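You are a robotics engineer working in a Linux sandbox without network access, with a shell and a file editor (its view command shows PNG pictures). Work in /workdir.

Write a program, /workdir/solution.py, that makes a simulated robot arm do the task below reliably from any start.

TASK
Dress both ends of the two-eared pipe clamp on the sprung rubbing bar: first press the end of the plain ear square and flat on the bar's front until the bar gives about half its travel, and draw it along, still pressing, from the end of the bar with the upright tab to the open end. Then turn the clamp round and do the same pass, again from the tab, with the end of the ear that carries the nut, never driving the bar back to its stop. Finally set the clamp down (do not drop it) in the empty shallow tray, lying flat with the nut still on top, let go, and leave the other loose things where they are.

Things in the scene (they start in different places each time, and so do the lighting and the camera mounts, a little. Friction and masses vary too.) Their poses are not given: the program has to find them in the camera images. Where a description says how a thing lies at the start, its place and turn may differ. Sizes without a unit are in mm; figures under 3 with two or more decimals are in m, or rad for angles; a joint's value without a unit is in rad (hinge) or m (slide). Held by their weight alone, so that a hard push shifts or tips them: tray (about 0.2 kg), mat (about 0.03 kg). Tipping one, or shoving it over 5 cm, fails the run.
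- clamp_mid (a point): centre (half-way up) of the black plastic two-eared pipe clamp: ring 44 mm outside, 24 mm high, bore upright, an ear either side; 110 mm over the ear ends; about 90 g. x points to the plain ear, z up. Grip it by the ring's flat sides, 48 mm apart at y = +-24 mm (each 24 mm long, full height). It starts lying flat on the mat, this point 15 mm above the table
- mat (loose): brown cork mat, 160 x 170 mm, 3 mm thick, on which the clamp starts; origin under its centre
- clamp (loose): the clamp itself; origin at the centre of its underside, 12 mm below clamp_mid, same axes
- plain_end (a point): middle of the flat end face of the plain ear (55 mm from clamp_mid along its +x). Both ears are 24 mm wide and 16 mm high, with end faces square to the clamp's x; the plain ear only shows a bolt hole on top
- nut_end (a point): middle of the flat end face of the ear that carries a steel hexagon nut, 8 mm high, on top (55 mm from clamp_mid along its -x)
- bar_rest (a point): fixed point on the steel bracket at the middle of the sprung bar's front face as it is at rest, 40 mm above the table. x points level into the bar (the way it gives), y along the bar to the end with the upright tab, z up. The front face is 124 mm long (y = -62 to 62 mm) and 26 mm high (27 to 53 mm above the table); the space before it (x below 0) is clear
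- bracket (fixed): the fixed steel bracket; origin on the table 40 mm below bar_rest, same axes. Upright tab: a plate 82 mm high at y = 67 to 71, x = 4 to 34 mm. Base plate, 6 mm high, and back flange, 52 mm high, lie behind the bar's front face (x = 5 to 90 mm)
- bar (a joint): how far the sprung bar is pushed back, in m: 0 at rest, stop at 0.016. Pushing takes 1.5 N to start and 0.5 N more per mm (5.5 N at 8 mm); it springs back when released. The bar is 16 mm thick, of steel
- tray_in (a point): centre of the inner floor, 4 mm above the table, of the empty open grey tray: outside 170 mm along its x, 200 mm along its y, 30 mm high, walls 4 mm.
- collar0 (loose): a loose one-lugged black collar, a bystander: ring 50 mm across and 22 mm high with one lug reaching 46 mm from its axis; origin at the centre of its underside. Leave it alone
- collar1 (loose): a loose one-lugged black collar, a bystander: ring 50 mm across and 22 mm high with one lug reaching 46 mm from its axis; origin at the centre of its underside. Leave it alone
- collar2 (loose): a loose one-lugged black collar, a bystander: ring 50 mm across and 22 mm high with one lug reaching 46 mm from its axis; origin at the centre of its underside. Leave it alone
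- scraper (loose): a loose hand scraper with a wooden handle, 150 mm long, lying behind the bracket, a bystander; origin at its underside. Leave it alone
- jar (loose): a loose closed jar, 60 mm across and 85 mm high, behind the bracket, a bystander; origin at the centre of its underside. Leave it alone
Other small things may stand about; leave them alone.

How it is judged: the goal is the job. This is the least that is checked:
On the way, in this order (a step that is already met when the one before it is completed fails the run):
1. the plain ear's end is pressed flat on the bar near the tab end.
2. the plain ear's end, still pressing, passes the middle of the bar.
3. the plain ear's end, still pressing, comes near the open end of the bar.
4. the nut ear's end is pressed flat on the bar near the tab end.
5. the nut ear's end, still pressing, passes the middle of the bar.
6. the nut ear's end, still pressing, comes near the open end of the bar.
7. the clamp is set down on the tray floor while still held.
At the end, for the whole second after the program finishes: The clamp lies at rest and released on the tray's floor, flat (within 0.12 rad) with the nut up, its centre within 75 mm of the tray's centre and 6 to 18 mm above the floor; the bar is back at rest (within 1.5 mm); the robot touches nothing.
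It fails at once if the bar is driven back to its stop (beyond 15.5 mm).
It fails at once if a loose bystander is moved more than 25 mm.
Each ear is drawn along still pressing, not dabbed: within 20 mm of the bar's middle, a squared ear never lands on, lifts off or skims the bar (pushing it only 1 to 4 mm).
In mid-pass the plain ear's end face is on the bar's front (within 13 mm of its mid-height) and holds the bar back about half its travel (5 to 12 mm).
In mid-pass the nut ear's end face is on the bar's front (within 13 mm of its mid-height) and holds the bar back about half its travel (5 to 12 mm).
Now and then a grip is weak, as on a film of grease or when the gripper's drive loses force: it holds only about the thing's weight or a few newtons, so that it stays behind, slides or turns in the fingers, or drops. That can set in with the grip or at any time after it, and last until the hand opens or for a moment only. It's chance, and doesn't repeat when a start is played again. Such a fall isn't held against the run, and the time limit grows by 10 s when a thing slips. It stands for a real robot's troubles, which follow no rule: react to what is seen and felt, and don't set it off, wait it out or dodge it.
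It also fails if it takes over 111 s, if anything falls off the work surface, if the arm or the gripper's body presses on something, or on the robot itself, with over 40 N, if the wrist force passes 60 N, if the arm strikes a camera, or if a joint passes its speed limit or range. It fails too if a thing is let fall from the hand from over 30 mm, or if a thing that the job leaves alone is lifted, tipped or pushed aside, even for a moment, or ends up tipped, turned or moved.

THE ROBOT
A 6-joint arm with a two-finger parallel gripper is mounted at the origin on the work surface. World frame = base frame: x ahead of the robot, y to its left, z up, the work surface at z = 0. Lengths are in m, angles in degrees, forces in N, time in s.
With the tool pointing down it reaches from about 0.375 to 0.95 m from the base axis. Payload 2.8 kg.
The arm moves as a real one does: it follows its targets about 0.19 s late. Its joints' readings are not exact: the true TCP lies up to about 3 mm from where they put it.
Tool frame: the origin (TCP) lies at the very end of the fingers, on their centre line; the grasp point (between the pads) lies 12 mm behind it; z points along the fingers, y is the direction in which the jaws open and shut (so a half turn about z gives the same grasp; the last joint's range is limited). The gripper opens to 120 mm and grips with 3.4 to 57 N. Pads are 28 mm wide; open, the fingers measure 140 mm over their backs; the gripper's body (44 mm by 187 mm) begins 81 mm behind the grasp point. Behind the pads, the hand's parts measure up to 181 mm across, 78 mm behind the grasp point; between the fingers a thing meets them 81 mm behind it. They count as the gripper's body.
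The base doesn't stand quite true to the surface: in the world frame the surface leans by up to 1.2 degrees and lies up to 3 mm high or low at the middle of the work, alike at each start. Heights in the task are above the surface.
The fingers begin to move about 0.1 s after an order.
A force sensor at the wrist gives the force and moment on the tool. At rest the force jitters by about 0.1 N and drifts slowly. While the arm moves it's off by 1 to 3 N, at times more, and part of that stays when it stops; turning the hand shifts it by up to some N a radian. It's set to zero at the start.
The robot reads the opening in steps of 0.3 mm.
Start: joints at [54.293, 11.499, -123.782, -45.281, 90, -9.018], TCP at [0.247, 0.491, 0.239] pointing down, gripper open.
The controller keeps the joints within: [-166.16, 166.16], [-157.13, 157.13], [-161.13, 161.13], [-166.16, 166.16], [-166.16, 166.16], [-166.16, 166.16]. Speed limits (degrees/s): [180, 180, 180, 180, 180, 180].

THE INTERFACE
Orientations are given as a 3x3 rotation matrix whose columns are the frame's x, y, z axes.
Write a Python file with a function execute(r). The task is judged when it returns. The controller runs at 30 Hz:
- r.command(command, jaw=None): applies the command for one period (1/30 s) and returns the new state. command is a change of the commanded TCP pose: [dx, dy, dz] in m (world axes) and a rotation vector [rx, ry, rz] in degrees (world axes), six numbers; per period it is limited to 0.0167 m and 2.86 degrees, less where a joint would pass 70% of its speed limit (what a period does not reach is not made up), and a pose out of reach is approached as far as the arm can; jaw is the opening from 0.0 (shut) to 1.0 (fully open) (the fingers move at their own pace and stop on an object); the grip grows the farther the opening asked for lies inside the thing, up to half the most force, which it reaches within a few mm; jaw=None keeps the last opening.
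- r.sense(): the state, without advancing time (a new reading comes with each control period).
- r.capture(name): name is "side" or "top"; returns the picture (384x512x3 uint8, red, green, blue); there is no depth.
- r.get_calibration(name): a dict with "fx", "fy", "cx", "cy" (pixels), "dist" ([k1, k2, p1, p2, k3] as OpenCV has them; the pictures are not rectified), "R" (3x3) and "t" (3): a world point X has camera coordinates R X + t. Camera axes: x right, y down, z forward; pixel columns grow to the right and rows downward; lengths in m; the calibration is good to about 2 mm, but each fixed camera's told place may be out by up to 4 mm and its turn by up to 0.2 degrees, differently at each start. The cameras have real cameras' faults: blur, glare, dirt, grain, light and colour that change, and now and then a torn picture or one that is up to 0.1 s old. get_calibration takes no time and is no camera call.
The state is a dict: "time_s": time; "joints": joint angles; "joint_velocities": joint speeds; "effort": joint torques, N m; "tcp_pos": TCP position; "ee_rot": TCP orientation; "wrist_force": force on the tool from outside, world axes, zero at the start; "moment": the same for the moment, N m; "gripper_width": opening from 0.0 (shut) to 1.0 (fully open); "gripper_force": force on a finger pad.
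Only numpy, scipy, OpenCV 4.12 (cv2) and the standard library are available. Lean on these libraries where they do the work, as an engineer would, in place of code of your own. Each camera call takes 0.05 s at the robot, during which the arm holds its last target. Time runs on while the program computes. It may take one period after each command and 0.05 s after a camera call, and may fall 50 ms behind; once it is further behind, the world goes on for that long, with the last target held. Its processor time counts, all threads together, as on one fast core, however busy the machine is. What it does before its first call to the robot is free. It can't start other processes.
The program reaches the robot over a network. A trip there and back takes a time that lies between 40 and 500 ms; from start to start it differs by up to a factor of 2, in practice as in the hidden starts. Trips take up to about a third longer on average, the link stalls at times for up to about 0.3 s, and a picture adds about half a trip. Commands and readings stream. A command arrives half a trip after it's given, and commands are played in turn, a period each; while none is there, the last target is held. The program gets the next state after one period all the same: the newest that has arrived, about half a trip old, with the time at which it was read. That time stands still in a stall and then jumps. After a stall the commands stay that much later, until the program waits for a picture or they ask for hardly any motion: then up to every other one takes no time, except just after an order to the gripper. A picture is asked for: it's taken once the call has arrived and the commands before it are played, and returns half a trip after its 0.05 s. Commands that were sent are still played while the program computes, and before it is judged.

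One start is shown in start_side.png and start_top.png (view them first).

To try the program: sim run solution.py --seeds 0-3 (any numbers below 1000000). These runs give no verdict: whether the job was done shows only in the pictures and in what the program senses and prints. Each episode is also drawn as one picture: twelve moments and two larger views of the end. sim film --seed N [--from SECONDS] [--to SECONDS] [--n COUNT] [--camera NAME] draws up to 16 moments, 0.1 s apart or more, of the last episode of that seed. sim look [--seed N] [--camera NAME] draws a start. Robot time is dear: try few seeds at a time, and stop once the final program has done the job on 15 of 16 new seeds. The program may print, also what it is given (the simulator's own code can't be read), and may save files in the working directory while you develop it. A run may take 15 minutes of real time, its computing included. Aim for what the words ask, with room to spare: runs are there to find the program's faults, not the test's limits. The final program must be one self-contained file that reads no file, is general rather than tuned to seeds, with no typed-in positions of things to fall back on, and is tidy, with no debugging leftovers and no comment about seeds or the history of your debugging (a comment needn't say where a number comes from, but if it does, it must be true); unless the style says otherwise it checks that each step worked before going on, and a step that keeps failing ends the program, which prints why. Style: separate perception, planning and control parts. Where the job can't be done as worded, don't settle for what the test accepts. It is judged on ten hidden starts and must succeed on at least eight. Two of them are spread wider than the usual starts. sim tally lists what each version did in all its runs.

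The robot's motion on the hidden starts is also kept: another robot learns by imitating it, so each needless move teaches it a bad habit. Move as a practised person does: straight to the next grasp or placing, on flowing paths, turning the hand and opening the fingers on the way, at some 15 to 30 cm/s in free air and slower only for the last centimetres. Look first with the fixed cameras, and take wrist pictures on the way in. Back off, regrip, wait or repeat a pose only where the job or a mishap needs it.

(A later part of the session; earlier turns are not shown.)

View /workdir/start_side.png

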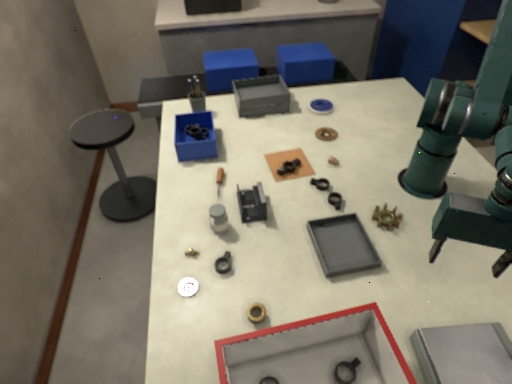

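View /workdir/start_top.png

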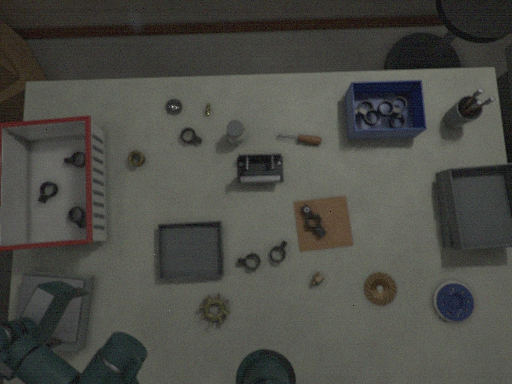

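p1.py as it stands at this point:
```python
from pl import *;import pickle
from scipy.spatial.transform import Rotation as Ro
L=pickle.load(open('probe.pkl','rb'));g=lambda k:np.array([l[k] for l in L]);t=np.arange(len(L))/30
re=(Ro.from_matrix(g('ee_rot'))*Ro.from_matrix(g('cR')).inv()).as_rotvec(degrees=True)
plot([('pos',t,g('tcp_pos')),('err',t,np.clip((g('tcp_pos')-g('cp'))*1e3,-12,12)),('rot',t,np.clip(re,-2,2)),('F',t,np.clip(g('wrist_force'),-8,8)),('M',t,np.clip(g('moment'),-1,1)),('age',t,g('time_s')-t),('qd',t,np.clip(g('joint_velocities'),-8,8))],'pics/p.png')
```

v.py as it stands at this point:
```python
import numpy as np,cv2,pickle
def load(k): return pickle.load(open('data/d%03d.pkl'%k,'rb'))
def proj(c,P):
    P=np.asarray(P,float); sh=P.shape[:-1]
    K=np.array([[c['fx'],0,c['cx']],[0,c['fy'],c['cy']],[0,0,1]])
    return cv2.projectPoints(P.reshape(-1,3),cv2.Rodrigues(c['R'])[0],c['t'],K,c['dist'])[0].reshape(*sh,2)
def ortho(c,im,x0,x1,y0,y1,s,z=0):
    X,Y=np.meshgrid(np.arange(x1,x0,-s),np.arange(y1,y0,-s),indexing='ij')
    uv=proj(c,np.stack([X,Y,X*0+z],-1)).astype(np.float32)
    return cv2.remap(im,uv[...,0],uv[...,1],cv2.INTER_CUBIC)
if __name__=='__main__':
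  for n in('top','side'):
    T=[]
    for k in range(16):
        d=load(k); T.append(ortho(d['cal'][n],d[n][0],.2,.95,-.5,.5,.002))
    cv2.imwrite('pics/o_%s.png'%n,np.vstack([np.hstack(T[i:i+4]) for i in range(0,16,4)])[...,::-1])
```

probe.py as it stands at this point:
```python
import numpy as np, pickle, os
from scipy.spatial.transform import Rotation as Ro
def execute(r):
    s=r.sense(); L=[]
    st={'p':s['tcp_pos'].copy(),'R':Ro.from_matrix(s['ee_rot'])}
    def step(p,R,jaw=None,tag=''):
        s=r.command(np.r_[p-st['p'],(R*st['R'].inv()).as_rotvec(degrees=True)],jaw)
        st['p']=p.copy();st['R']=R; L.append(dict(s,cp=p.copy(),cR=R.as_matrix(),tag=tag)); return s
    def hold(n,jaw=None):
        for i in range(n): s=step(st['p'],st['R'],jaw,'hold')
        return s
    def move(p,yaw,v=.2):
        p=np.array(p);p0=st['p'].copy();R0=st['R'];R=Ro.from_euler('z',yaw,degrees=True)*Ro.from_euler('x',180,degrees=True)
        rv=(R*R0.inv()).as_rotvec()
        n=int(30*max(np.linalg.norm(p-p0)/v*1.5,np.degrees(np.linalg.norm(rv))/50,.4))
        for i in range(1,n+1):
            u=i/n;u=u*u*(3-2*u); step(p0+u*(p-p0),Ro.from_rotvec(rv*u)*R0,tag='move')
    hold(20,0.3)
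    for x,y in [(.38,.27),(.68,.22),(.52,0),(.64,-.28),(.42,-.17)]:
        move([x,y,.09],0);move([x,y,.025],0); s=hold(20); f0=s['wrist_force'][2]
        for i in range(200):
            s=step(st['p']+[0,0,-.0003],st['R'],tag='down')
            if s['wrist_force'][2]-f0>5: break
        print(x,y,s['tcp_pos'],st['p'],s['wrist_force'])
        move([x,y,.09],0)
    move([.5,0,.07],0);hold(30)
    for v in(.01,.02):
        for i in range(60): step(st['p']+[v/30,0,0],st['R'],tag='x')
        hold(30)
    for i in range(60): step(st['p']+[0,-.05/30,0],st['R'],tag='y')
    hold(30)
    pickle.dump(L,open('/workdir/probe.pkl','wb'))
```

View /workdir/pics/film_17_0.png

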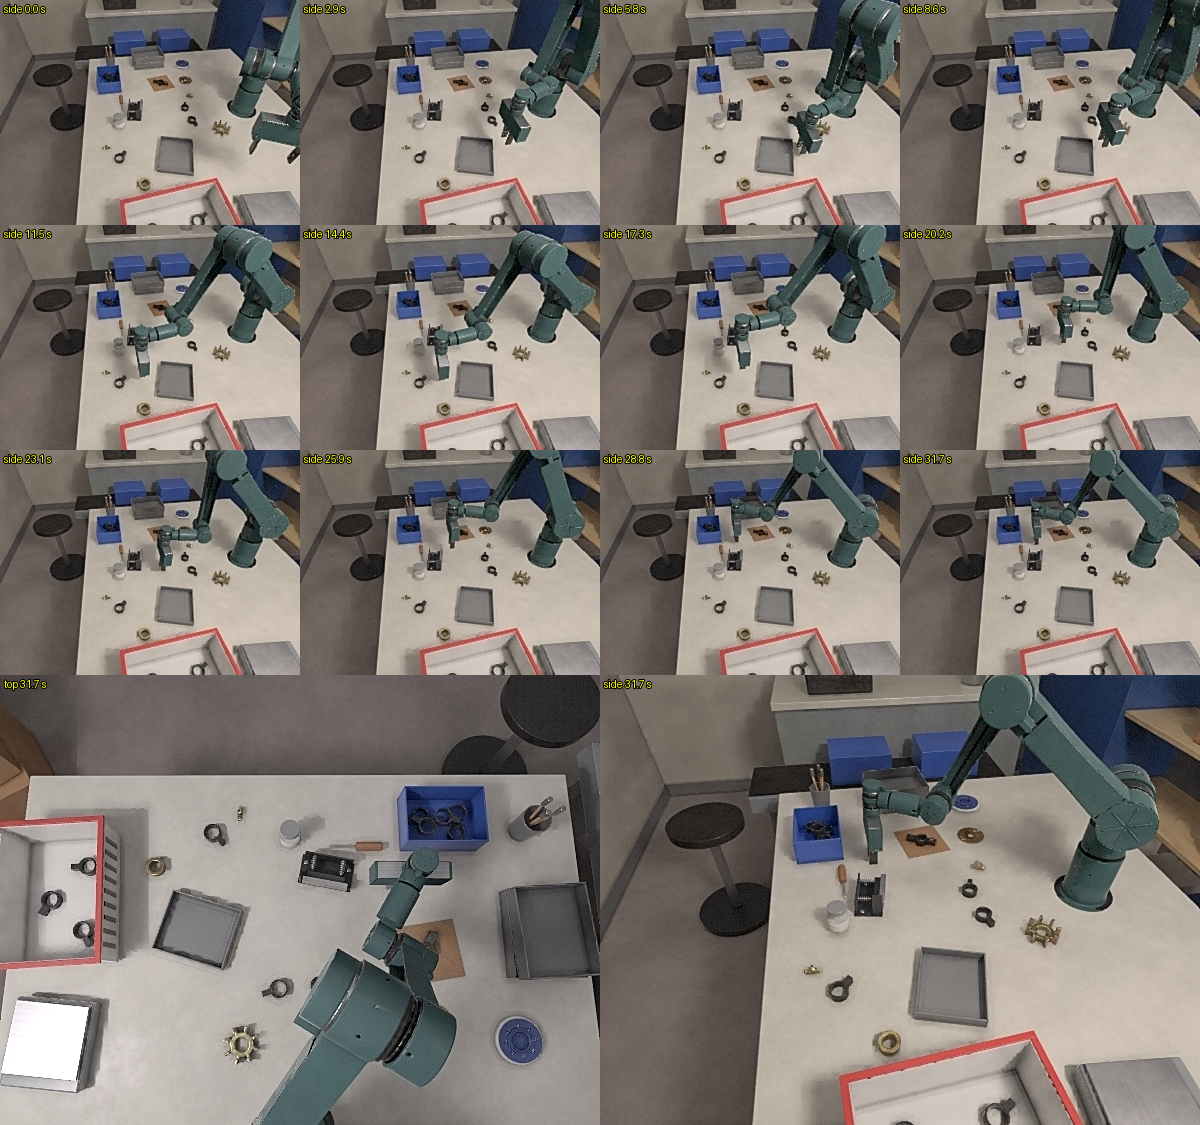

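```bash
cd /workdir; python3 - <<'E'
s=open('probe.py').read()
s=s.replace("[(.38,.27),(.68,.22),(.52,0),(.64,-.28),(.42,-.17)]","[(.55,.3),(.55,0),(.62,-.3),(.40,-.22)]")
s=s.replace("move([x,y,.025],0)","move([x,y,.0038-.0132*(x-.52)-.016*y+.005],0)").replace("-.0003","-.0001").replace(">5:",">3:")
s=s.replace("hold(20,0.3)","s=hold(30,0.1);st['p']=s['tcp_pos'].copy();st['R']=Ro.from_matrix(s['ee_rot']);print(s['tcp_pos'],s['joints'])")
open('probe.py','w').write(s)
E
sim run probe.py --seeds 1; python3 p1.py
```

View /workdir/pics/p.png

```text
seed 1: ran (48.03 s, 0.05 s of it while the program computed)
  peaks (forces smoothed over 0.04 s; joint_speed as a share of its limit): {'wrist_N': 13.67, 'joint_speed': 0.25}
  printed:
    [0.24417642 0.48754474 0.23216551] [  54.29843496   11.76455396 -124.1526408   -45.02460507   89.99892685
       -9.01788931]
    0.55 0.3 [ 0.55281548  0.30351835 -0.00156842] [ 0.55      0.3      -0.008896] [-3.32404091 -0.82759032  4.32239444]
    0.55 0 [0.55286073 0.00389321 0.00326538] [ 0.55      0.       -0.004296] [-2.26736322  0.93508046  4.08644303]
    0.62 -0.3 [ 0.62301621 -0.29625407  0.00709824] [ 6.2e-01 -3.0e-01 -6.2e-04] [-2.33534239  1.79238741  4.72048448]
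    0.4 -0.22 [ 0.40283041 -0.21620844  0.00872289] [ 0.4      -0.22      0.001204] [-1.46916625  1.11077335  3.8133628 ]
seed 1 drawn, picture: /workdir/pics/film_18_1.png
1 run
```

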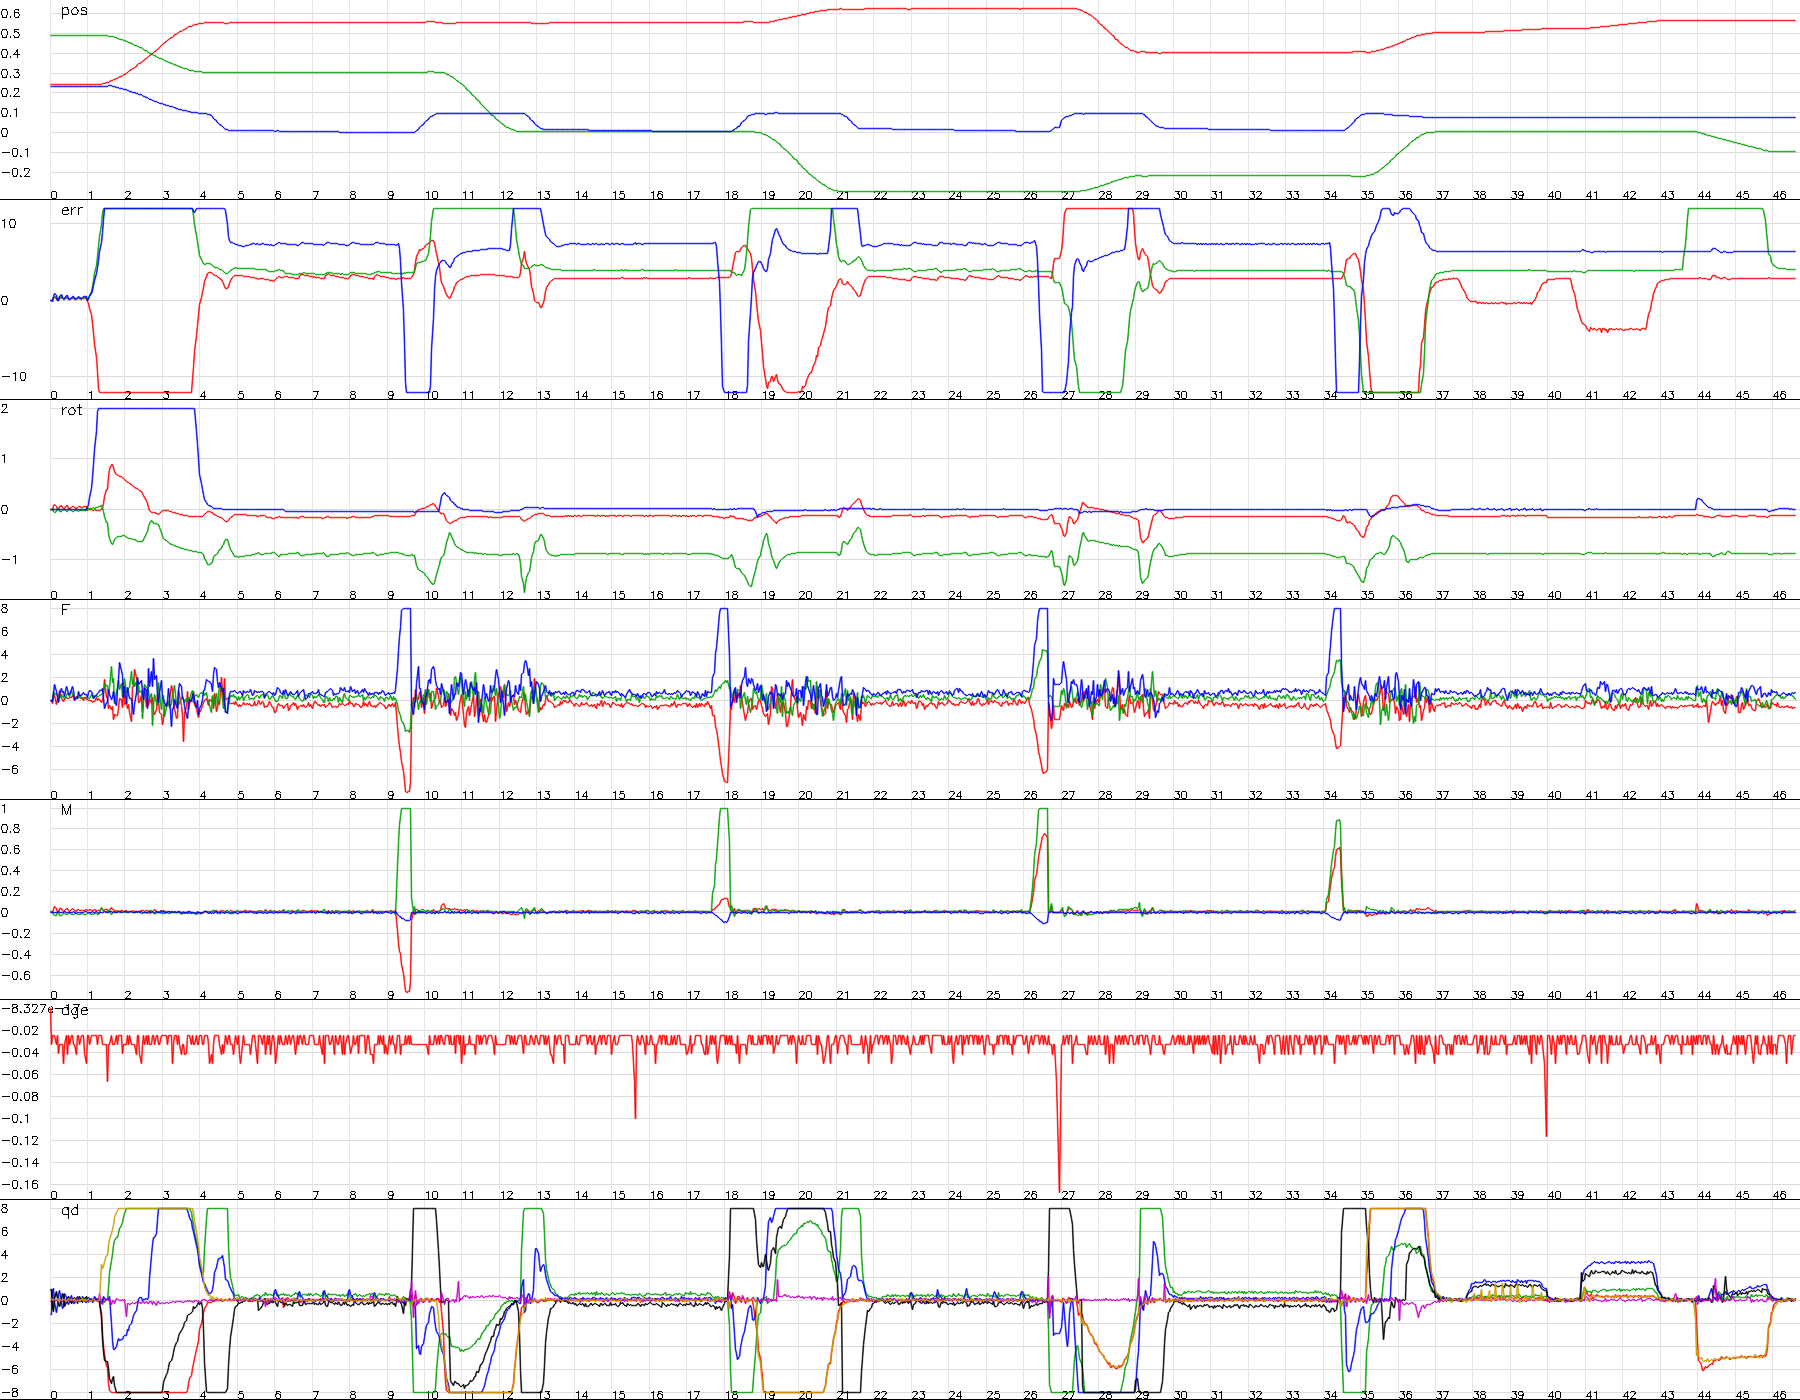

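```bash
cd /workdir; cat > head.py <<'E'
"""Dress both ears of a pipe clamp on a sprung bar, then lay the clamp in a tray.

Perception fits solid models of the things to the fixed cameras' pictures, planning
lays out smooth paths, control streams them and feels for the bar.  All three work in
the table frame (the work surface is z = 0), in metres and radians.
"""
from collections import namedtuple

import cv2
import numpy as np
from scipy.interpolate import CubicSpline
from scipy.spatial.transform import Rotation

MM = 1e-3
DEG = np.pi / 180

# The work surface in the robot's base frame, measured by touching it with the fingers.
SURFACE_ORIGIN = np.array([0.0, 0.0, 10.5 * MM])
SURFACE_TILT = Rotation.from_rotvec([-0.0160, 0.0132, 0.0]).as_matrix()

Pose = namedtuple("Pose", "x y z yaw")


def wrap(angle):
    return (angle + np.pi) % (2 * np.pi) - np.pi


def turn(yaw):
    c, s = np.cos(yaw), np.sin(yaw)
    return np.array([[c, -s, 0.0], [s, c, 0.0], [0.0, 0.0, 1.0]])


def to_table(pose, points):
    """Points given in the frame of `pose`, in the table frame."""
    return np.asarray(points) @ turn(pose[3]).T + pose[:3]


def to_local(pose, points):
    """Points given in the table frame, in the frame of `pose`."""
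    return (np.asarray(points) - pose[:3]) @ turn(pose[3])


class Failure(Exception):
    """The job cannot go on."""


E
cat > perc.py <<'E'
# ----------------------------------------------------------------------------------
# Perception
# ----------------------------------------------------------------------------------

def box(x0, x1, y0, y1, z0, z1):
    return np.array([(x, y, z) for x in (x0, x1) for y in (y0, y1) for z in (z0, z1)]) * MM


def sector(x, y, radii, angles, z0, z1):
    return np.array([(x + r * np.cos(a), y + r * np.sin(a), z)
                     for r in radii for a in angles for z in (z0, z1)]) * MM


def disc(x, y, radius, z0, z1):
    return sector(x, y, [radius], np.arange(10) * 36 * DEG, z0, z1)


class Model:
    """A thing as groups of convex parts, painted in turn.  A group has one colour; its
    `shade` is a rough brightness (background = 1) that serves the coarse search."""

    def __init__(self, *groups):
        self.shades = np.array([1.0] + [shade for shade, _ in groups], np.float32)
        parts = [(k + 1, part) for k, (_, group) in enumerate(groups) for part in group]
        self.labels = [label for label, _ in parts]
        self.points = np.vstack([part for _, part in parts])
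        self.cuts = np.cumsum([len(part) for _, part in parts])[:-1]

    def cover(self, pixels, shape, fine=4):
        """The share of each pixel that each group covers, given the points' pixels."""
        rows, cols = shape
        canvas = np.zeros((rows * fine, cols * fine), np.uint8)
        fixed = np.round(((pixels + 0.5) * fine - 0.5) * 16).astype(np.int32)
        for label, part in zip(self.labels, np.split(fixed, self.cuts)):
            cv2.fillConvexPoly(canvas, cv2.convexHull(part), label, shift=4)
        return np.dstack([cv2.resize(cv2.inRange(canvas, k, k), (cols, rows), interpolation=cv2.INTER_AREA)
                          for k in range(len(self.shades))]).astype(np.float32) / 255


CLAMP = Model(  # origin under the ring's centre, x to the plain ear
    (0.35, [sector(0, 0, (17, 22), np.array([a, a + 15, a + 30]) * DEG, 0, 24) for a in range(0, 360, 30)]
     + [box(-12, 12, 18, 24, 0, 24), box(-12, 12, -24, -18, 0, 24),
        box(19, 55, -12, 12, 4, 20), box(-55, -19, -12, 12, 4, 20)]),
    (1.0, [disc(-40, 0, 8.5, 24, 28)]))

BRACKET = Model(  # origin under the middle of the bar's front, x into the bar
    (0.2, [box(5, 90, -72, 72, 0, 6)]),
    (0.5, [disc(62, y, 4.5, 6, 9) for y in (-62, 62)]),
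    (0.5, [box(30, 84, y - 4, y + 4, 36, 44) for y in (-40, 40)]),
    (0.2, [box(86, 90, -66, 66, 6, 52)]),
    (0.25, [box(16, 28, -52, 52, 30, 50)]),
    (0.6, [box(0, 16, -62, 62, 27, 53)]),
    (0.8, [box(0, 16, -62, 62, 53, 53)]),
    (0.2, [box(4, 34, 67, 71, 0, 82)]))

TRAY = Model(  # origin under its centre
    (0.3, [box(-85, 85, -100, 100, 0, 30)]),
    (0.5, [box(-81, 81, -96, 96, 4, 4)]),
    (0.3, [box(x, x + 4, -100, 100, 0, 30) for x in (-85, 81)]
     + [box(-85, 85, y, y + 4, 0, 30) for y in (-100, 96)]))


class Camera:
    """A fixed camera's geometry in the table frame."""

    def __init__(self, calibration):
        c = calibration
        self.matrix = np.array([[c["fx"], 0, c["cx"]], [0, c["fy"], c["cy"]], [0, 0, 1.0]])
        self.distortion = np.asarray(c["dist"], float)
        rotation = np.asarray(c["R"]) @ SURFACE_TILT
        self.rvec = cv2.Rodrigues(rotation)[0]
        self.tvec = np.asarray(c["R"]) @ SURFACE_ORIGIN + c["t"]
        self.centre = -rotation.T @ self.tvec

    def project(self, points):
        return cv2.projectPoints(points, self.rvec, self.tvec, self.matrix, self.distortion)[0][:, 0]

    def onto_table(self, points):
        """Where the lines of sight through the points meet the table."""
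        rays = points - self.centre
        return (self.centre - rays * (self.centre[2] / rays[..., 2:]))[..., :2]

    def plan_view(self, picture, corner, shape, step):
        """The picture laid on the table: columns run along x and rows along y from `corner`."""
        quad = np.array([(0, 0), (1, 0), (1, 1), (0, 1)], np.float32) * np.float32(shape[::-1])
        pixels = self.project(np.c_[corner + quad * step, np.zeros(4)])
        warp = cv2.getPerspectiveTransform(pixels.astype(np.float32), quad)
        return cv2.warpPerspective(picture, warp, shape[::-1], borderMode=cv2.BORDER_REPLICATE)


def develop(picture):
    """The picture as floats, rid of stuck pixels."""
    median = cv2.medianBlur(picture, 3)
    stuck = cv2.absdiff(picture, median).max(axis=2) > 110
    return np.where(stuck[..., None], median, picture).astype(np.float32)


def search(camera, grey, model, region, yaws, step, count=1):
    """The best matches of a model within region = (x0, x1, y0, y1), as rough poses."""
    x0, x1, y0, y1 = region
    middle = np.array([(x0 + x1) / 2, (y0 + y1) / 2])
    half = int((np.hypot(*model.points.T[:2]).max() + 15 * MM) / step)
    shape = (int((y1 - y0) / step) + 2 * half + 1, int((x1 - x0) / step) + 2 * half + 1)
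    view = camera.plan_view(grey, np.array([x0, y0]) - half * step, shape, step)
    scores = []
    for yaw in yaws:
        outline = camera.onto_table(to_table((*middle, 0.0, yaw), model.points))
        template = model.cover((outline - middle) / step + half, (2 * half + 1,) * 2, 2) @ model.shades
        scores.append(cv2.matchTemplate(view, template, cv2.TM_CCOEFF_NORMED))
    score, best = np.max(scores, axis=0), np.argmax(scores, axis=0)
    poses = []
    for _ in range(count):
        col, row = cv2.minMaxLoc(score)[3]
        poses.append(Pose(x0 + col * step, y0 + row * step, 0.0, yaws[best[row, col]]))
        cv2.circle(score, (col, row), half // 2, -1.0, -1)
    return poses


def edges(image, blur):
    """Band-pass filter: keeps outlines, drops shading and grain."""
    return cv2.GaussianBlur(image, (0, 0), blur) - cv2.GaussianBlur(image, (0, 0), 2.2)


def fit(camera, picture, model, pose):
    """Refine a lying thing's pose by drawing it over the picture, its colours left free.
    Returns the pose and the share of the nearby outlines that the drawing explains."""
    pixels = camera.project(to_table(pose, model.points))
    low = np.maximum(pixels.min(axis=0).astype(int) - 7, 0)
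    high = pixels.max(axis=0).astype(int) + 9
    patch = picture[low[1]:high[1], low[0]:high[0]]
    if min(patch.shape[:2]) < 12:
        return pose, 0.0
    near = cv2.erode(model.cover(pixels - low, patch.shape[:2])[..., 0], np.ones((7, 7))) < 0.9
    seen = edges(patch, 0.5)[near]

    def misfit(values):
        points = camera.project(to_table((values[0], values[1], pose.z, values[2]), model.points))
        drawn = edges(model.cover(points - low, patch.shape[:2]), 0.85)[near][:, 1:]
        colours = np.linalg.solve(drawn.T @ drawn + 1e-3 * np.eye(drawn.shape[1]), drawn.T @ seen)
        return (seen - drawn @ colours).ravel()

    values = np.array([pose.x, pose.y, pose.yaw])
    nudges = np.diag([1 * MM, 1 * MM, 1 * DEG])
    for _ in range(12):
        residual = misfit(values)
        slopes = np.array([misfit(values + n) - misfit(values - n) for n in nudges]).T / 2
        change = np.clip(np.linalg.lstsq(slopes, -residual, rcond=None)[0], -3, 3)
        values += 1.3 * change @ nudges
        if np.abs(change).max() < 0.08:
            break
    quality = 1 - np.sum(misfit(values) ** 2) / np.sum(seen ** 2)
    return Pose(values[0], values[1], pose.z, wrap(values[2])), float(quality)


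E
cat > t1.py <<'E'
exec(open('head.py').read()+open('perc.py').read())
import v,z,time,pickle
cv2.setNumThreads(1)
out={}
for k in range(16):
    d=v.load(k);cam=Camera(d['cal']['top']);sc=Camera(d['cal']['side']);P=[develop(i) for i in d['top']];S=[develop(i) for i in d['side']]
    t=time.time()
    g=P[0].mean(2)
    b=search(cam,g,BRACKET,(.5,.9,-.3,.3),np.arange(-42,43,6)*DEG,.004)[0]
    tr=search(cam,P[0].max(2),TRAY,(.25,.75,-.52,.45),np.arange(-90,90,7.5)*DEG,.006)[0]
    x,y=z.w(z.C[k]); c=search(cam,P[0][...,0].copy(),CLAMP,(x-.08,x+.08,y-.08,y+.08),np.arange(0,360,10)*DEG,.003)[0]._replace(z=.003)
    t1=time.time()-t; print(k,'search %.2f'%t1,np.round(b,3),np.round(tr,3),np.round(c,3))
    for nm,m,p in(('b',BRACKET,b),('t',TRAY,tr),('c',CLAMP,c)):
        t=time.time();F=[fit(cam,i,m,p) for i in P];t1=(time.time()-t)/3; p=F[0][0]
        G=[fit(sc,i,m,p) for i in S]
        A=np.array([f[0] for f in F+G])[:,[0,1,3]]*[1e3,1e3,1/DEG]
        print('  ',nm,'%.2f'%t1,A[:3].mean(0).round(1),np.ptp(A[:3],axis=0).round(1),'side',(A[3:].mean(0)-A[:3].mean(0)).round(1),np.ptp(A[3:],axis=0).round(1),np.round([f[1] for f in F+G],2))
        out[k,nm]=(p,G[0][0])
pickle.dump({k:[tuple(p) for p in x] for k,x in out.items()},open('fits.pkl','wb'))
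E
python3 t1.py
```

```text
0 search 0.11 [ 0.628 -0.076  0.    -0.105] [ 0.52   0.278  0.    -0.262] [ 4.56e-01 -3.43e-01  3.00e-03  5.76e+00]
   b 0.17 [632.8 -67.8 -10.4] [0.1 0.  0. ] side [-4.8  4.3 -1.8] [0.3 0.4 0. ] [0.6  0.6  0.6  0.68 0.68 0.68]
   t 0.10 [522.6 273.9 -16.9] [0.1 0.  0.1] side [ 1.6  2.  -0.1] [1.7 0.6 0.4] [0.34 0.33 0.34 0.22 0.22 0.22]
   c 0.07 [ 457.4 -340.9  -28.6] [0.1 0.2 0.1] side [-1.7  4.   0.6] [0.3 0.5 0.7] [0.63 0.63 0.61 0.64 0.64 0.64]
1 search 0.11 [0.676 0.08  0.    0.209] [0.352 0.308 0.    0.   ] [ 0.451 -0.404  0.003  1.92 ]
   b 0.16 [678.1  78.2  11.1] [0.1 0.2 0.2] side [ 4.2 -3.  -2.1] [0.1 0.2 0.1] [0.6  0.6  0.59 0.69 0.69 0.69]
   t 0.07 [350.7 301.3   1.5] [0.6 0.1 0.2] side [ 4.9 -1.9 -0.2] [0.1 0.1 0.1] [0.5  0.49 0.5  0.58 0.58 0.58]
   c 0.04 [ 449.5 -402.7  113.4] [0.  0.1 0. ] side [ 3.1 -6.6 -0.1] [0.1 0.7 0.9] [0.7  0.7  0.7  0.51 0.53 0.52]
2 search 0.08 [ 0.62   0.064  0.    -0.105] [ 0.52   0.284  0.    -0.262] [ 5.49e-01 -2.49e-01  3.00e-03  3.84e+00]
   b 0.08 [625.4  67.4  -8.7] [0.2 0.1 0.2] side [ 4.6  6.1 -1.7] [0.3 0.1 0.1] [0.55 0.55 0.55 0.65 0.66 0.66]
   t 0.11 [520.6 283.9 -12. ] [0.1 0.  0.1] side [ 4.8  8.3 -0.1] [0. 0. 0.] [0.53 0.53 0.53 0.67 0.67 0.67]
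   c 0.07 [ 550.2 -246.7 -139.8] [0.3 0.3 1.2] side [ 4.3 11.   0.4] [0.2 0.7 1.2] [0.44 0.46 0.44 0.58 0.58 0.58]
3 search 0.08 [ 0.58   0.108  0.    -0.209] [0.526 0.362 0.    0.   ] [ 0.515 -0.173  0.003  1.92 ]
   b 0.10 [582.7 102.5  -9.5] [0.1 0.1 0. ] side [ 5.   6.6 -1.5] [0.6 0.6 0.2] [0.65 0.65 0.66 0.61 0.6  0.6 ]
   t 0.08 [527.7 363.5  -1.7] [0.2 0.1 0.1] side [ 5.7 -6.   1.1] [0.1 0.1 0.2] [0.25 0.24 0.24 0.3  0.3  0.3 ]
   c 0.06 [ 510.7 -170.1  107.2] [0.3 0.  0.6] side [5.3 6.7 3.1] [0.3 0.6 1. ] [0.35 0.34 0.35 0.17 0.2  0.19]
4 search 0.08 [0.64  0.024 0.    0.   ] [0.364 0.32  0.    0.   ] [ 0.394 -0.273  0.003  0.524]
   b 0.10 [646.1  24.3   2.5] [0.  0.2 0.1] side [ 1.1  3.2 -1.8] [0.1 0.  0. ] [0.57 0.57 0.57 0.67 0.67 0.67]
   t 0.13 [ 3.689e+02  3.149e+02 -3.000e-01] [2.7 0.1 0.8] side [ 1.6 -2.5  0.5] [0.1 0.2 0.1] [0.23 0.24 0.19 0.07 0.07 0.07]
   c 0.05 [ 395.1 -271.1   26.5] [0.2 0.  1.1] side [-2.8  0.8  1.2] [0.4 0.1 0.5] [0.54 0.53 0.55 0.66 0.66 0.66]
5 search 0.08 [ 0.58  -0.056  0.    -0.105] [ 0.37  -0.316  0.    -0.131] [3.150e-01 3.080e-01 3.000e-03 5.236e+00]
   b 0.10 [584.9 -52.1  -5.1] [0.1 0.1 0.1] side [ 6.2  0.9 -1.6] [0.1 0.  0. ] [0.57 0.57 0.57 0.67 0.67 0.67]
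   t 0.08 [ 369.9 -316.5   -9. ] [0.  0.  0.1] side [ 7.7 15.7 -0.6] [0.1 0.8 0.1] [0.39 0.38 0.38 0.69 0.69 0.68]
   c 0.07 [316.1 312.  -53.9] [0.1 0.1 0.2] side [ 2.1 -1.3  1.4] [0.1 0.1 0.4] [0.64 0.64 0.64 0.69 0.69 0.69]
6 search 0.08 [ 0.6   -0.008  0.     0.   ] [ 0.436 -0.226  0.     0.262] [0.472 0.301 0.003 1.571]
   b 0.07 [604.5  -7.9  -2.3] [0.4 0.  0.1] side [ 2.6  5.3 -2. ] [0.3 0.2 0.1] [0.59 0.59 0.62 0.66 0.67 0.68]
   t 0.06 [ 435.1 -223.9   11.9] [0.2 0.1 0. ] side [ 1.7  6.6 -0.3] [0.3 0.5 0.2] [0.39 0.39 0.39 0.62 0.62 0.62]
   c 0.06 [470.1 302.3  86. ] [0.4 0.3 0.8] side [ 3.5  5.3 -0.9] [0.1 0.1 0.2] [0.46 0.42 0.4  0.41 0.42 0.42]
7 search 0.08 [0.568 0.04  0.    0.105] [ 0.538 -0.406  0.    -0.131] [0.415 0.253 0.003 2.269]
   b 0.07 [573.4  37.2   6.6] [0.1 0.  0. ] side [-3.1 -0.4 -1.6] [0.  0.1 0. ] [0.66 0.66 0.65 0.7  0.69 0.69]
   t 0.07 [ 542.8 -400.7   -8.4] [0.1 0.1 0. ] side [-3.2  1.7 -0.6] [0.3 0.2 0.2] [0.38 0.39 0.39 0.56 0.56 0.56]
   c 0.07 [415.1 251.2 131.5] [0.1 0.2 0.3] side [  4.1   0.7 -12.3] [0.2 0.1 0.6] [0.43 0.43 0.44 0.59 0.6  0.6 ]
8 search 0.08 [ 0.704  0.072  0.    -0.105] [ 0.502  0.248  0.    -0.131] [ 0.424 -0.44   0.003  0.   ]
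   b 0.03 [703.8  72.1  -5.8] [0.  0.1 0.1] side [ 1.7  3.7 -1.3] [0.  0.1 0. ] [0.59 0.59 0.58 0.61 0.61 0.61]
   t 0.05 [501.9 241.3  -7.8] [0. 0. 0.] side [4.8 5.7 0.1] [0.  0.1 0. ] [0.53 0.53 0.52 0.45 0.45 0.45]
   c 0.07 [ 425.5 -437.7   -1. ] [0.  0.1 0.2] side [2.9 0.9 0.7] [0.2 0.4 1.2] [0.59 0.6  0.59 0.56 0.56 0.56]
9 search 0.08 [ 0.708 -0.096  0.     0.105] [ 0.382 -0.334  0.    -0.262] [4.320e-01 3.350e-01 3.000e-03 5.411e+00]
   b 0.10 [711.  -92.7   6.4] [0.3 0.7 0.5] side [-0.1  8.8 -2. ] [0.  0.1 0.1] [0.51 0.5  0.49 0.54 0.54 0.54]
   t 0.06 [ 380.5 -336.9  -14.8] [0.2 0.6 0.2] side [ 5.7 22.9 -0.2] [0.1 0.1 0. ] [0.16 0.16 0.17 0.69 0.7  0.7 ]
   c 0.06 [430.9 337.  -49.9] [0.3 0.4 0.3] side [-0.9  3.4  1.9] [0.2 0.  0.4] [0.44 0.43 0.41 0.67 0.67 0.67]
10 search 0.07 [ 0.576 -0.06   0.    -0.105] [ 0.562  0.338  0.    -0.131] [ 3.850e-01 -3.410e-01  3.000e-03  4.014e+00]
   b 0.09 [581.3 -58.   -7.8] [0.1 0.1 0.2] side [ 1.2  7.6 -1.1] [0.3 0.7 0. ] [0.62 0.62 0.63 0.69 0.71 0.68]
   t 0.14 [566.8 334.1  -4.4] [0.1 0.1 0. ] side [-0.4 -3.2 -1.7] [0.1 0.4 0.1] [0.29 0.29 0.29 0.11 0.11 0.11]
   c 0.01 [ 383.8 -339.2 -127.6] [0.1 0.1 0.1] side [2.8 8.6 1.3] [0.2 0.2 0.3] [0.74 0.74 0.73 0.69 0.68 0.69]
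11 search 0.08 [ 0.628 -0.072  0.    -0.209] [ 0.604 -0.31   0.     0.   ] [0.439 0.301 0.003 1.745]
   b 0.05 [629.6 -71.8 -10.9] [0.4 0.1 0.1] side [ 7.9  0.2 -1.1] [0.2 0.2 0.1] [0.67 0.68 0.68 0.54 0.57 0.49]
   t 0.11 [ 6.024e+02 -3.023e+02  3.000e-01] [0.9 0.6 0.2] side [ 5.7 -1.  -0.2] [0.4 1.1 0.1] [0.42 0.39 0.44 0.63 0.62 0.61]
   c 0.03 [439.1 301.   94.1] [0.5 0.2 0.4] side [ 2.4 -2.9  5.4] [0.2 0.1 0.2] [0.4  0.37 0.37 0.4  0.37 0.33]
12 search 0.08 [ 0.704 -0.044  0.    -0.105] [0.37  0.356 0.    0.   ] [ 5.450e-01 -1.860e-01  3.000e-03  4.014e+00]
   b 0.08 [704.8 -42.1  -6.8] [0.1 0.1 0.1] side [ 5.2  4.5 -1.2] [1.6 1.9 1.1] [0.58 0.58 0.58 0.4  0.44 0.48]
   t 0.07 [376.4 353.8   1.5] [0.1 0.  0. ] side [ 2.5 -8.6  0. ] [0.1 0.1 0. ] [0.35 0.35 0.35 0.56 0.56 0.57]
   c 0.05 [ 544.4 -188.1 -131.8] [0.  0.2 0.3] side [ 4.1 -2.1  1.9] [0.5 0.3 1.1] [0.41 0.41 0.41 0.52 0.52 0.52]
13 search 0.08 [ 0.676  0.028  0.    -0.105] [0.46  0.212 0.    0.131] [ 5.110e-01 -1.690e-01  3.000e-03  3.142e+00]
   b 0.04 [675.8  25.7  -4.8] [0.1 0.  0. ] side [-0.5 -1.5 -0.4] [0.3 0.1 0.1] [0.56 0.55 0.56 0.68 0.68 0.68]
   t 0.05 [457.7 212.7  10.6] [0.  0.2 0. ] side [-2.4  2.3  0.2] [0.1 0.1 0.1] [0.41 0.4  0.41 0.8  0.79 0.79]
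   c 0.05 [ 512.  -168.1 -179.2] [0.2 0.2 0.3] side [-4.800e+00  3.000e-01  3.587e+02] [0.1 0.2 0.2] [0.42 0.42 0.44 0.61 0.62 0.61]
14 search 0.08 [0.512 0.3   0.    0.733] [ 0.526 -0.19   0.    -0.262] [0.578 0.344 0.003 2.094]
   b 0.12 [509.7 306.3  29.7] [0.6 1.  0.4] side [ 1.2 -2.2 -1.1] [0.4 0.3 0.4] [0.21 0.22 0.26 0.15 0.16 0.15]
   t 0.06 [ 530.1 -183.7  -15. ] [0.3 0.2 0. ] side [ 6.1 -2.1  0.3] [0.2 0.2 0.2] [0.44 0.45 0.44 0.55 0.55 0.56]
   c 0.04 [581.5 340.9 114. ] [0.1 0.1 0.4] side [ 6.2 -4.3  1.3] [0.3 0.  0. ] [0.28 0.28 0.26 0.41 0.41 0.41]
15 search 0.08 [ 0.56  -0.036  0.    -0.209] [ 0.424 -0.274  0.     0.262] [4.05e-01 1.98e-01 3.00e-03 5.76e+00]
   b 0.11 [567.1 -38.   -9.9] [0.1 0.  0.1] side [ 1.9  3.4 -0.5] [0.1 0.2 0. ] [0.65 0.65 0.65 0.63 0.64 0.64]
   t 0.06 [ 427.8 -268.4   12.1] [0.1 0.1 0.1] side [ 4.1  4.7 -0.3] [0.1 0.6 0.4] [0.43 0.43 0.43 0.7  0.7  0.7 ]
   c 0.07 [407.1 196.8 -32.1] [0.2 0.2 0.3] side [-0.6  2.4 -1.2] [0.1 0.1 0.3] [0.52 0.51 0.52 0.44 0.44 0.45]
```

```bash
cd /workdir; cat > t2.py <<'E'
exec(open('head.py').read()+open('perc.py').read())
import v,pickle
from multiprocessing import Pool
cv2.setNumThreads(1)
fits=pickle.load(open('fits.pkl','rb'))
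names='bw bx0 bx1 boltx bolty boltr sx0 sx1 sy sr sz fx0 fx1 fw cx1 cw cz0 cz1 byc'.split()
g=np.array([72,5,90,62,62,4.5,30,84,40,4,40,86,90,66,28,52,30,50,0.])
def mk(g):
    bw,bx0,bx1,boltx,bolty,boltr,sx0,sx1,sy,sr,sz,fx0,fx1,fw,cx1,cw,cz0,cz1,byc=g
    return Model((0.2,[box(bx0,bx1,-bw+byc,bw+byc,0,6)]),(0.5,[disc(boltx,y,boltr,6,9) for y in(-bolty,bolty)]),
     (0.5,[box(sx0,sx1,y-sr,y+sr,sz-sr,sz+sr) for y in(-sy,sy)]),(0.2,[box(fx0,fx1,-fw,fw,6,52)]),(0.25,[box(16,cx1,-cw,cw,cz0,cz1)]),
     (0.6,[box(0,16,-62,62,27,53)]),(0.8,[box(0,16,-62,62,53,53)]),(0.2,[box(4,34,67,71,0,82)]))
D=[]
for k in range(16):
    if k==14: continue
    d=v.load(k)
    for j,n in enumerate(('top','side')): D.append([Camera(d['cal'][n]),np.mean([develop(i) for i in d[n]],0),Pose(*fits[k,'b'][j])])
def job(a):
    i,g,p=a;cam,pic,_=D[i];m=mk(g);p,q=fit(cam,pic,m,p)
    px=cam.project(to_table(p,m.points));low=px.min(0).astype(int)-7;hi=px.max(0).astype(int)+9;patch=pic[low[1]:hi[1],low[0]:hi[0]]
    near=cv2.erode(m.cover(px-low,patch.shape[:2])[...,0],np.ones((7,7)))<.9;seen=edges(patch,.5)[near];seen/=np.linalg.norm(seen)
    def f(u):
        m=mk(g+u[3:]);dr=edges(m.cover(cam.project(to_table(np.array(p)+[u[0]*MM,u[1]*MM,0,u[2]*DEG],m.points))-low,patch.shape[:2],8),.85)[near][:,1:]
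        return (seen-dr@np.linalg.lstsq(dr,seen,rcond=1e-4)[0]).ravel()
    n=len(g)+3;r=f(np.zeros(n));J=np.array([(f(e*.7)-f(-e*.7))/1.4 for e in np.eye(n)]).T
    Q=np.linalg.qr(J[:,:3])[0];J=J[:,3:];J=J-Q@(Q.T@J)
    return p,q,J.T@J,J.T@r
with Pool(4) as P:
  for it in range(10):
    R=P.map(job,[(i,g,d[2]) for i,d in enumerate(D)])
    for d,r in zip(D,R): d[2]=r[0]
    A=np.array([d[2] for d in D]);df=(A[1::2]-A[::2])*[1e3,1e3,1,1/DEG]
    print(np.mean([r[1] for r in R]).round(3),df.mean(0).round(2),df.std(0).round(2))
    g=g-1.3*np.clip(np.linalg.solve(sum(r[2] for r in R)+1e-3*np.eye(len(g)),sum(r[3] for r in R)),-3,3)
print({n:round(float(x),1) for n,x in zip(names,g)})
T=[]
for i in(0,1,2,3,8,9,14,15):
    cam,pic,p=D[i];m=mk(g);px=cam.project(to_table(p,m.points));low=px.mean(0).astype(int)-30
    im=cv2.resize(pic[low[1]:low[1]+60,low[0]:low[0]+60],None,fx=8,fy=8,interpolation=cv2.INTER_CUBIC);im=(255*np.clip(im/im.max(),0,1)**.6).astype(np.uint8)
    for part in np.split(((px-low+.5)*8-.5).astype(np.int32),m.cuts): cv2.polylines(im,[cv2.convexHull(part)],True,(255,0,0),1)
    T.append(im)
cv2.imwrite('pics/p.png',np.vstack([np.hstack(T[::2]),np.hstack(T[1::2])])[...,::-1])
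E
OMP_NUM_THREADS=1 OPENBLAS_NUM_THREADS=1 python3 t2.py
```

View /workdir/pics/p.png

```text
0.62 [ 2.25  3.25  0.   -1.39] [3.43 3.34 0.   0.52]
0.768 [ 1.3   1.04  0.   -0.79] [3.46 3.51 0.   0.29]
0.798 [ 1.27  0.92  0.   -0.68] [3.48 3.53 0.   0.3 ]
0.798 [ 1.39  1.    0.   -0.65] [3.47 3.53 0.   0.29]
0.799 [ 1.38  1.05  0.   -0.63] [3.47 3.53 0.   0.29]
0.798 [ 1.38  1.01  0.   -0.64] [3.45 3.56 0.   0.29]
0.799 [ 1.35  1.01  0.   -0.6 ] [3.46 3.57 0.   0.32]
0.799 [ 1.38  1.06  0.   -0.64] [3.46 3.52 0.   0.28]
0.799 [ 1.33  1.02  0.   -0.66] [3.46 3.5  0.   0.29]
0.8 [ 1.38  1.    0.   -0.65] [3.47 3.52 0.   0.31]
{'bw': 74.1, 'bx0': 5.8, 'bx1': 88.8, 'boltx': 65.4, 'bolty': 62.3, 'boltr': 5.3, 'sx0': 28.8, 'sx1': 79.0, 'sy': 40.0, 'sr': 2.7, 'sz': 40.2, 'fx0': 82.9, 'fx1': 85.4, 'fw': 67.4, 'cx1': 33.7, 'cw': 50.0, 'cz0': 23.4, 'cz1': 46.9, 'byc': -0.3}
```

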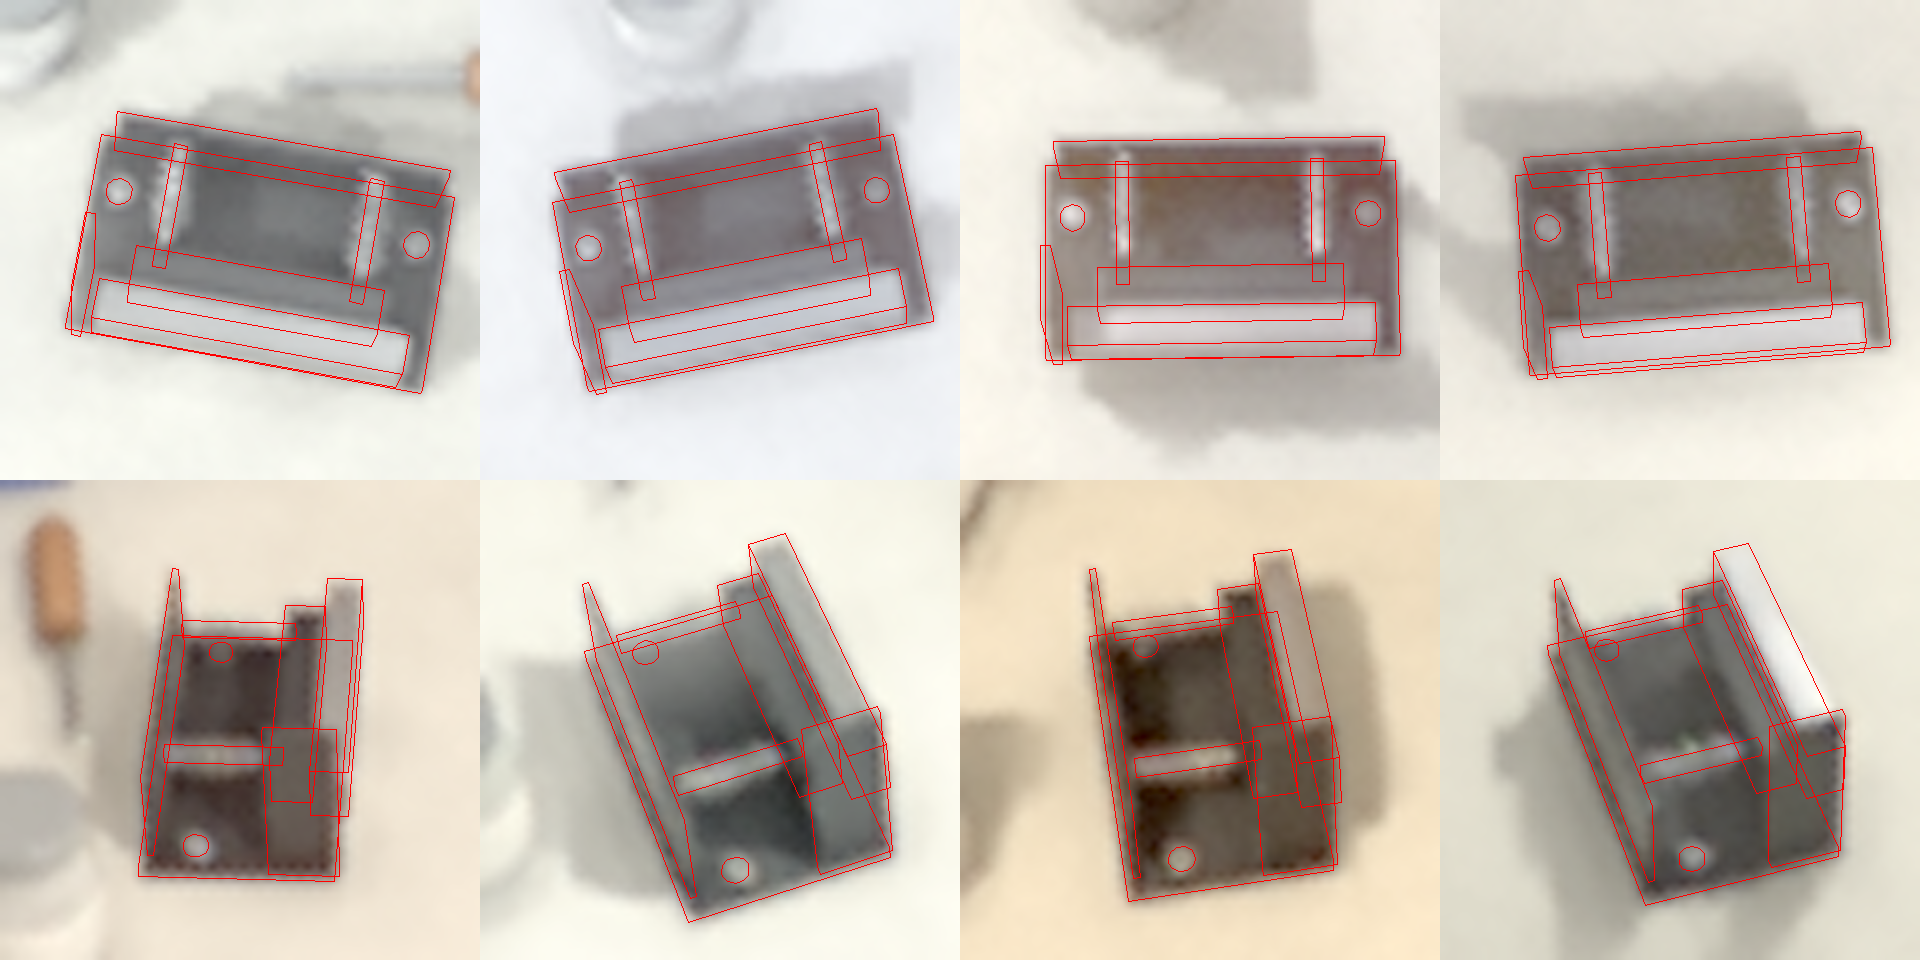

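```bash
cd /workdir; cat > t3.py <<'E'
import pickle,numpy as np,v,cv2
L=pickle.load(open('probe.pkl','rb'));g=lambda k:np.array([l[k] for l in L])
F,M=g('wrist_force'),g('moment');F=F-np.median(F,0);M=M-np.median(M,0);m=F[:,2]>5
print(np.linalg.lstsq(np.c_[F[m,0],np.ones(m.sum())],M[m,1])[0],np.linalg.lstsq(np.c_[F[m,1],np.ones(m.sum())],M[m,0])[0])
for t in('x','y','hold','move'): k=g('tag')==t;print(t,F[k].std(0),M[k].std(0))
J=g('joints');P=g('tcp_pos');R=g('ee_rot');yaw=np.degrees(np.arctan2(R[:,1,0],R[:,0,0]))
k=g('tag')=='x';print((np.hypot(*P.T[:2])*np.sin(np.arctan2(P[:,1],P[:,0])-np.radians(J[:,0])))[::100],(J[:,0]-J[:,5]-yaw)[::100])
d=v.load(0)
def tri(a,b):
    A=[];B=[]
    for n,u in(('top',a),('side',b)):
        c=d['cal'][n];K=np.array([[c['fx'],0,c['cx']],[0,c['fy'],c['cy']],[0,0,1]]);r=c['R'].T@np.r_[cv2.undistortPoints(np.array([[u]],float),K,c['dist'])[0,0],1];r/=np.linalg.norm(r)
        Q=np.eye(3)-np.outer(r,r);A.append(Q);B.append(Q@(-c['R'].T@c['t']))
    return np.linalg.lstsq(np.vstack(A),np.hstack(B))[:2]
print(tri((90,118),(217,342)),tri((92,241),(375,304)))
E
python3 t3.py
```

```text
[-0.22751233  0.02627792] [ 0.21701228 -0.11802472]
x [0.25998371 0.28643802 0.30181246] [0.0046283  0.00484499 0.00403234]
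y [0.41393879 0.37556967 0.41775694] [0.01327528 0.00612    0.00434686]
hold [0.50493645 0.41917515 0.43163242] [0.01061532 0.01110936 0.0041005 ]
move [1.63178741 1.08421194 2.55032152] [0.14836588 0.32858369 0.02070268]
[0.08623108 0.08473657 0.08426218 0.084383   0.08623017 0.08622803
 0.08710863 0.08775969 0.08776051 0.08810793 0.08811946 0.08689656
 0.08611214 0.08612581] [-0.00122443  0.00060479  0.0019107   0.00485176 -0.00104745 -0.00102593
 -0.00257166 -0.00363434 -0.0042497  -0.00472472 -0.00414769 -0.00152172
 -0.00105636 -0.00098625]
(array([0.79549436, 0.5012587 , 0.12608461]), array([0.00025982])) (array([0.43193777, 0.47350688, 0.11981884]), array([0.00016227]))
```

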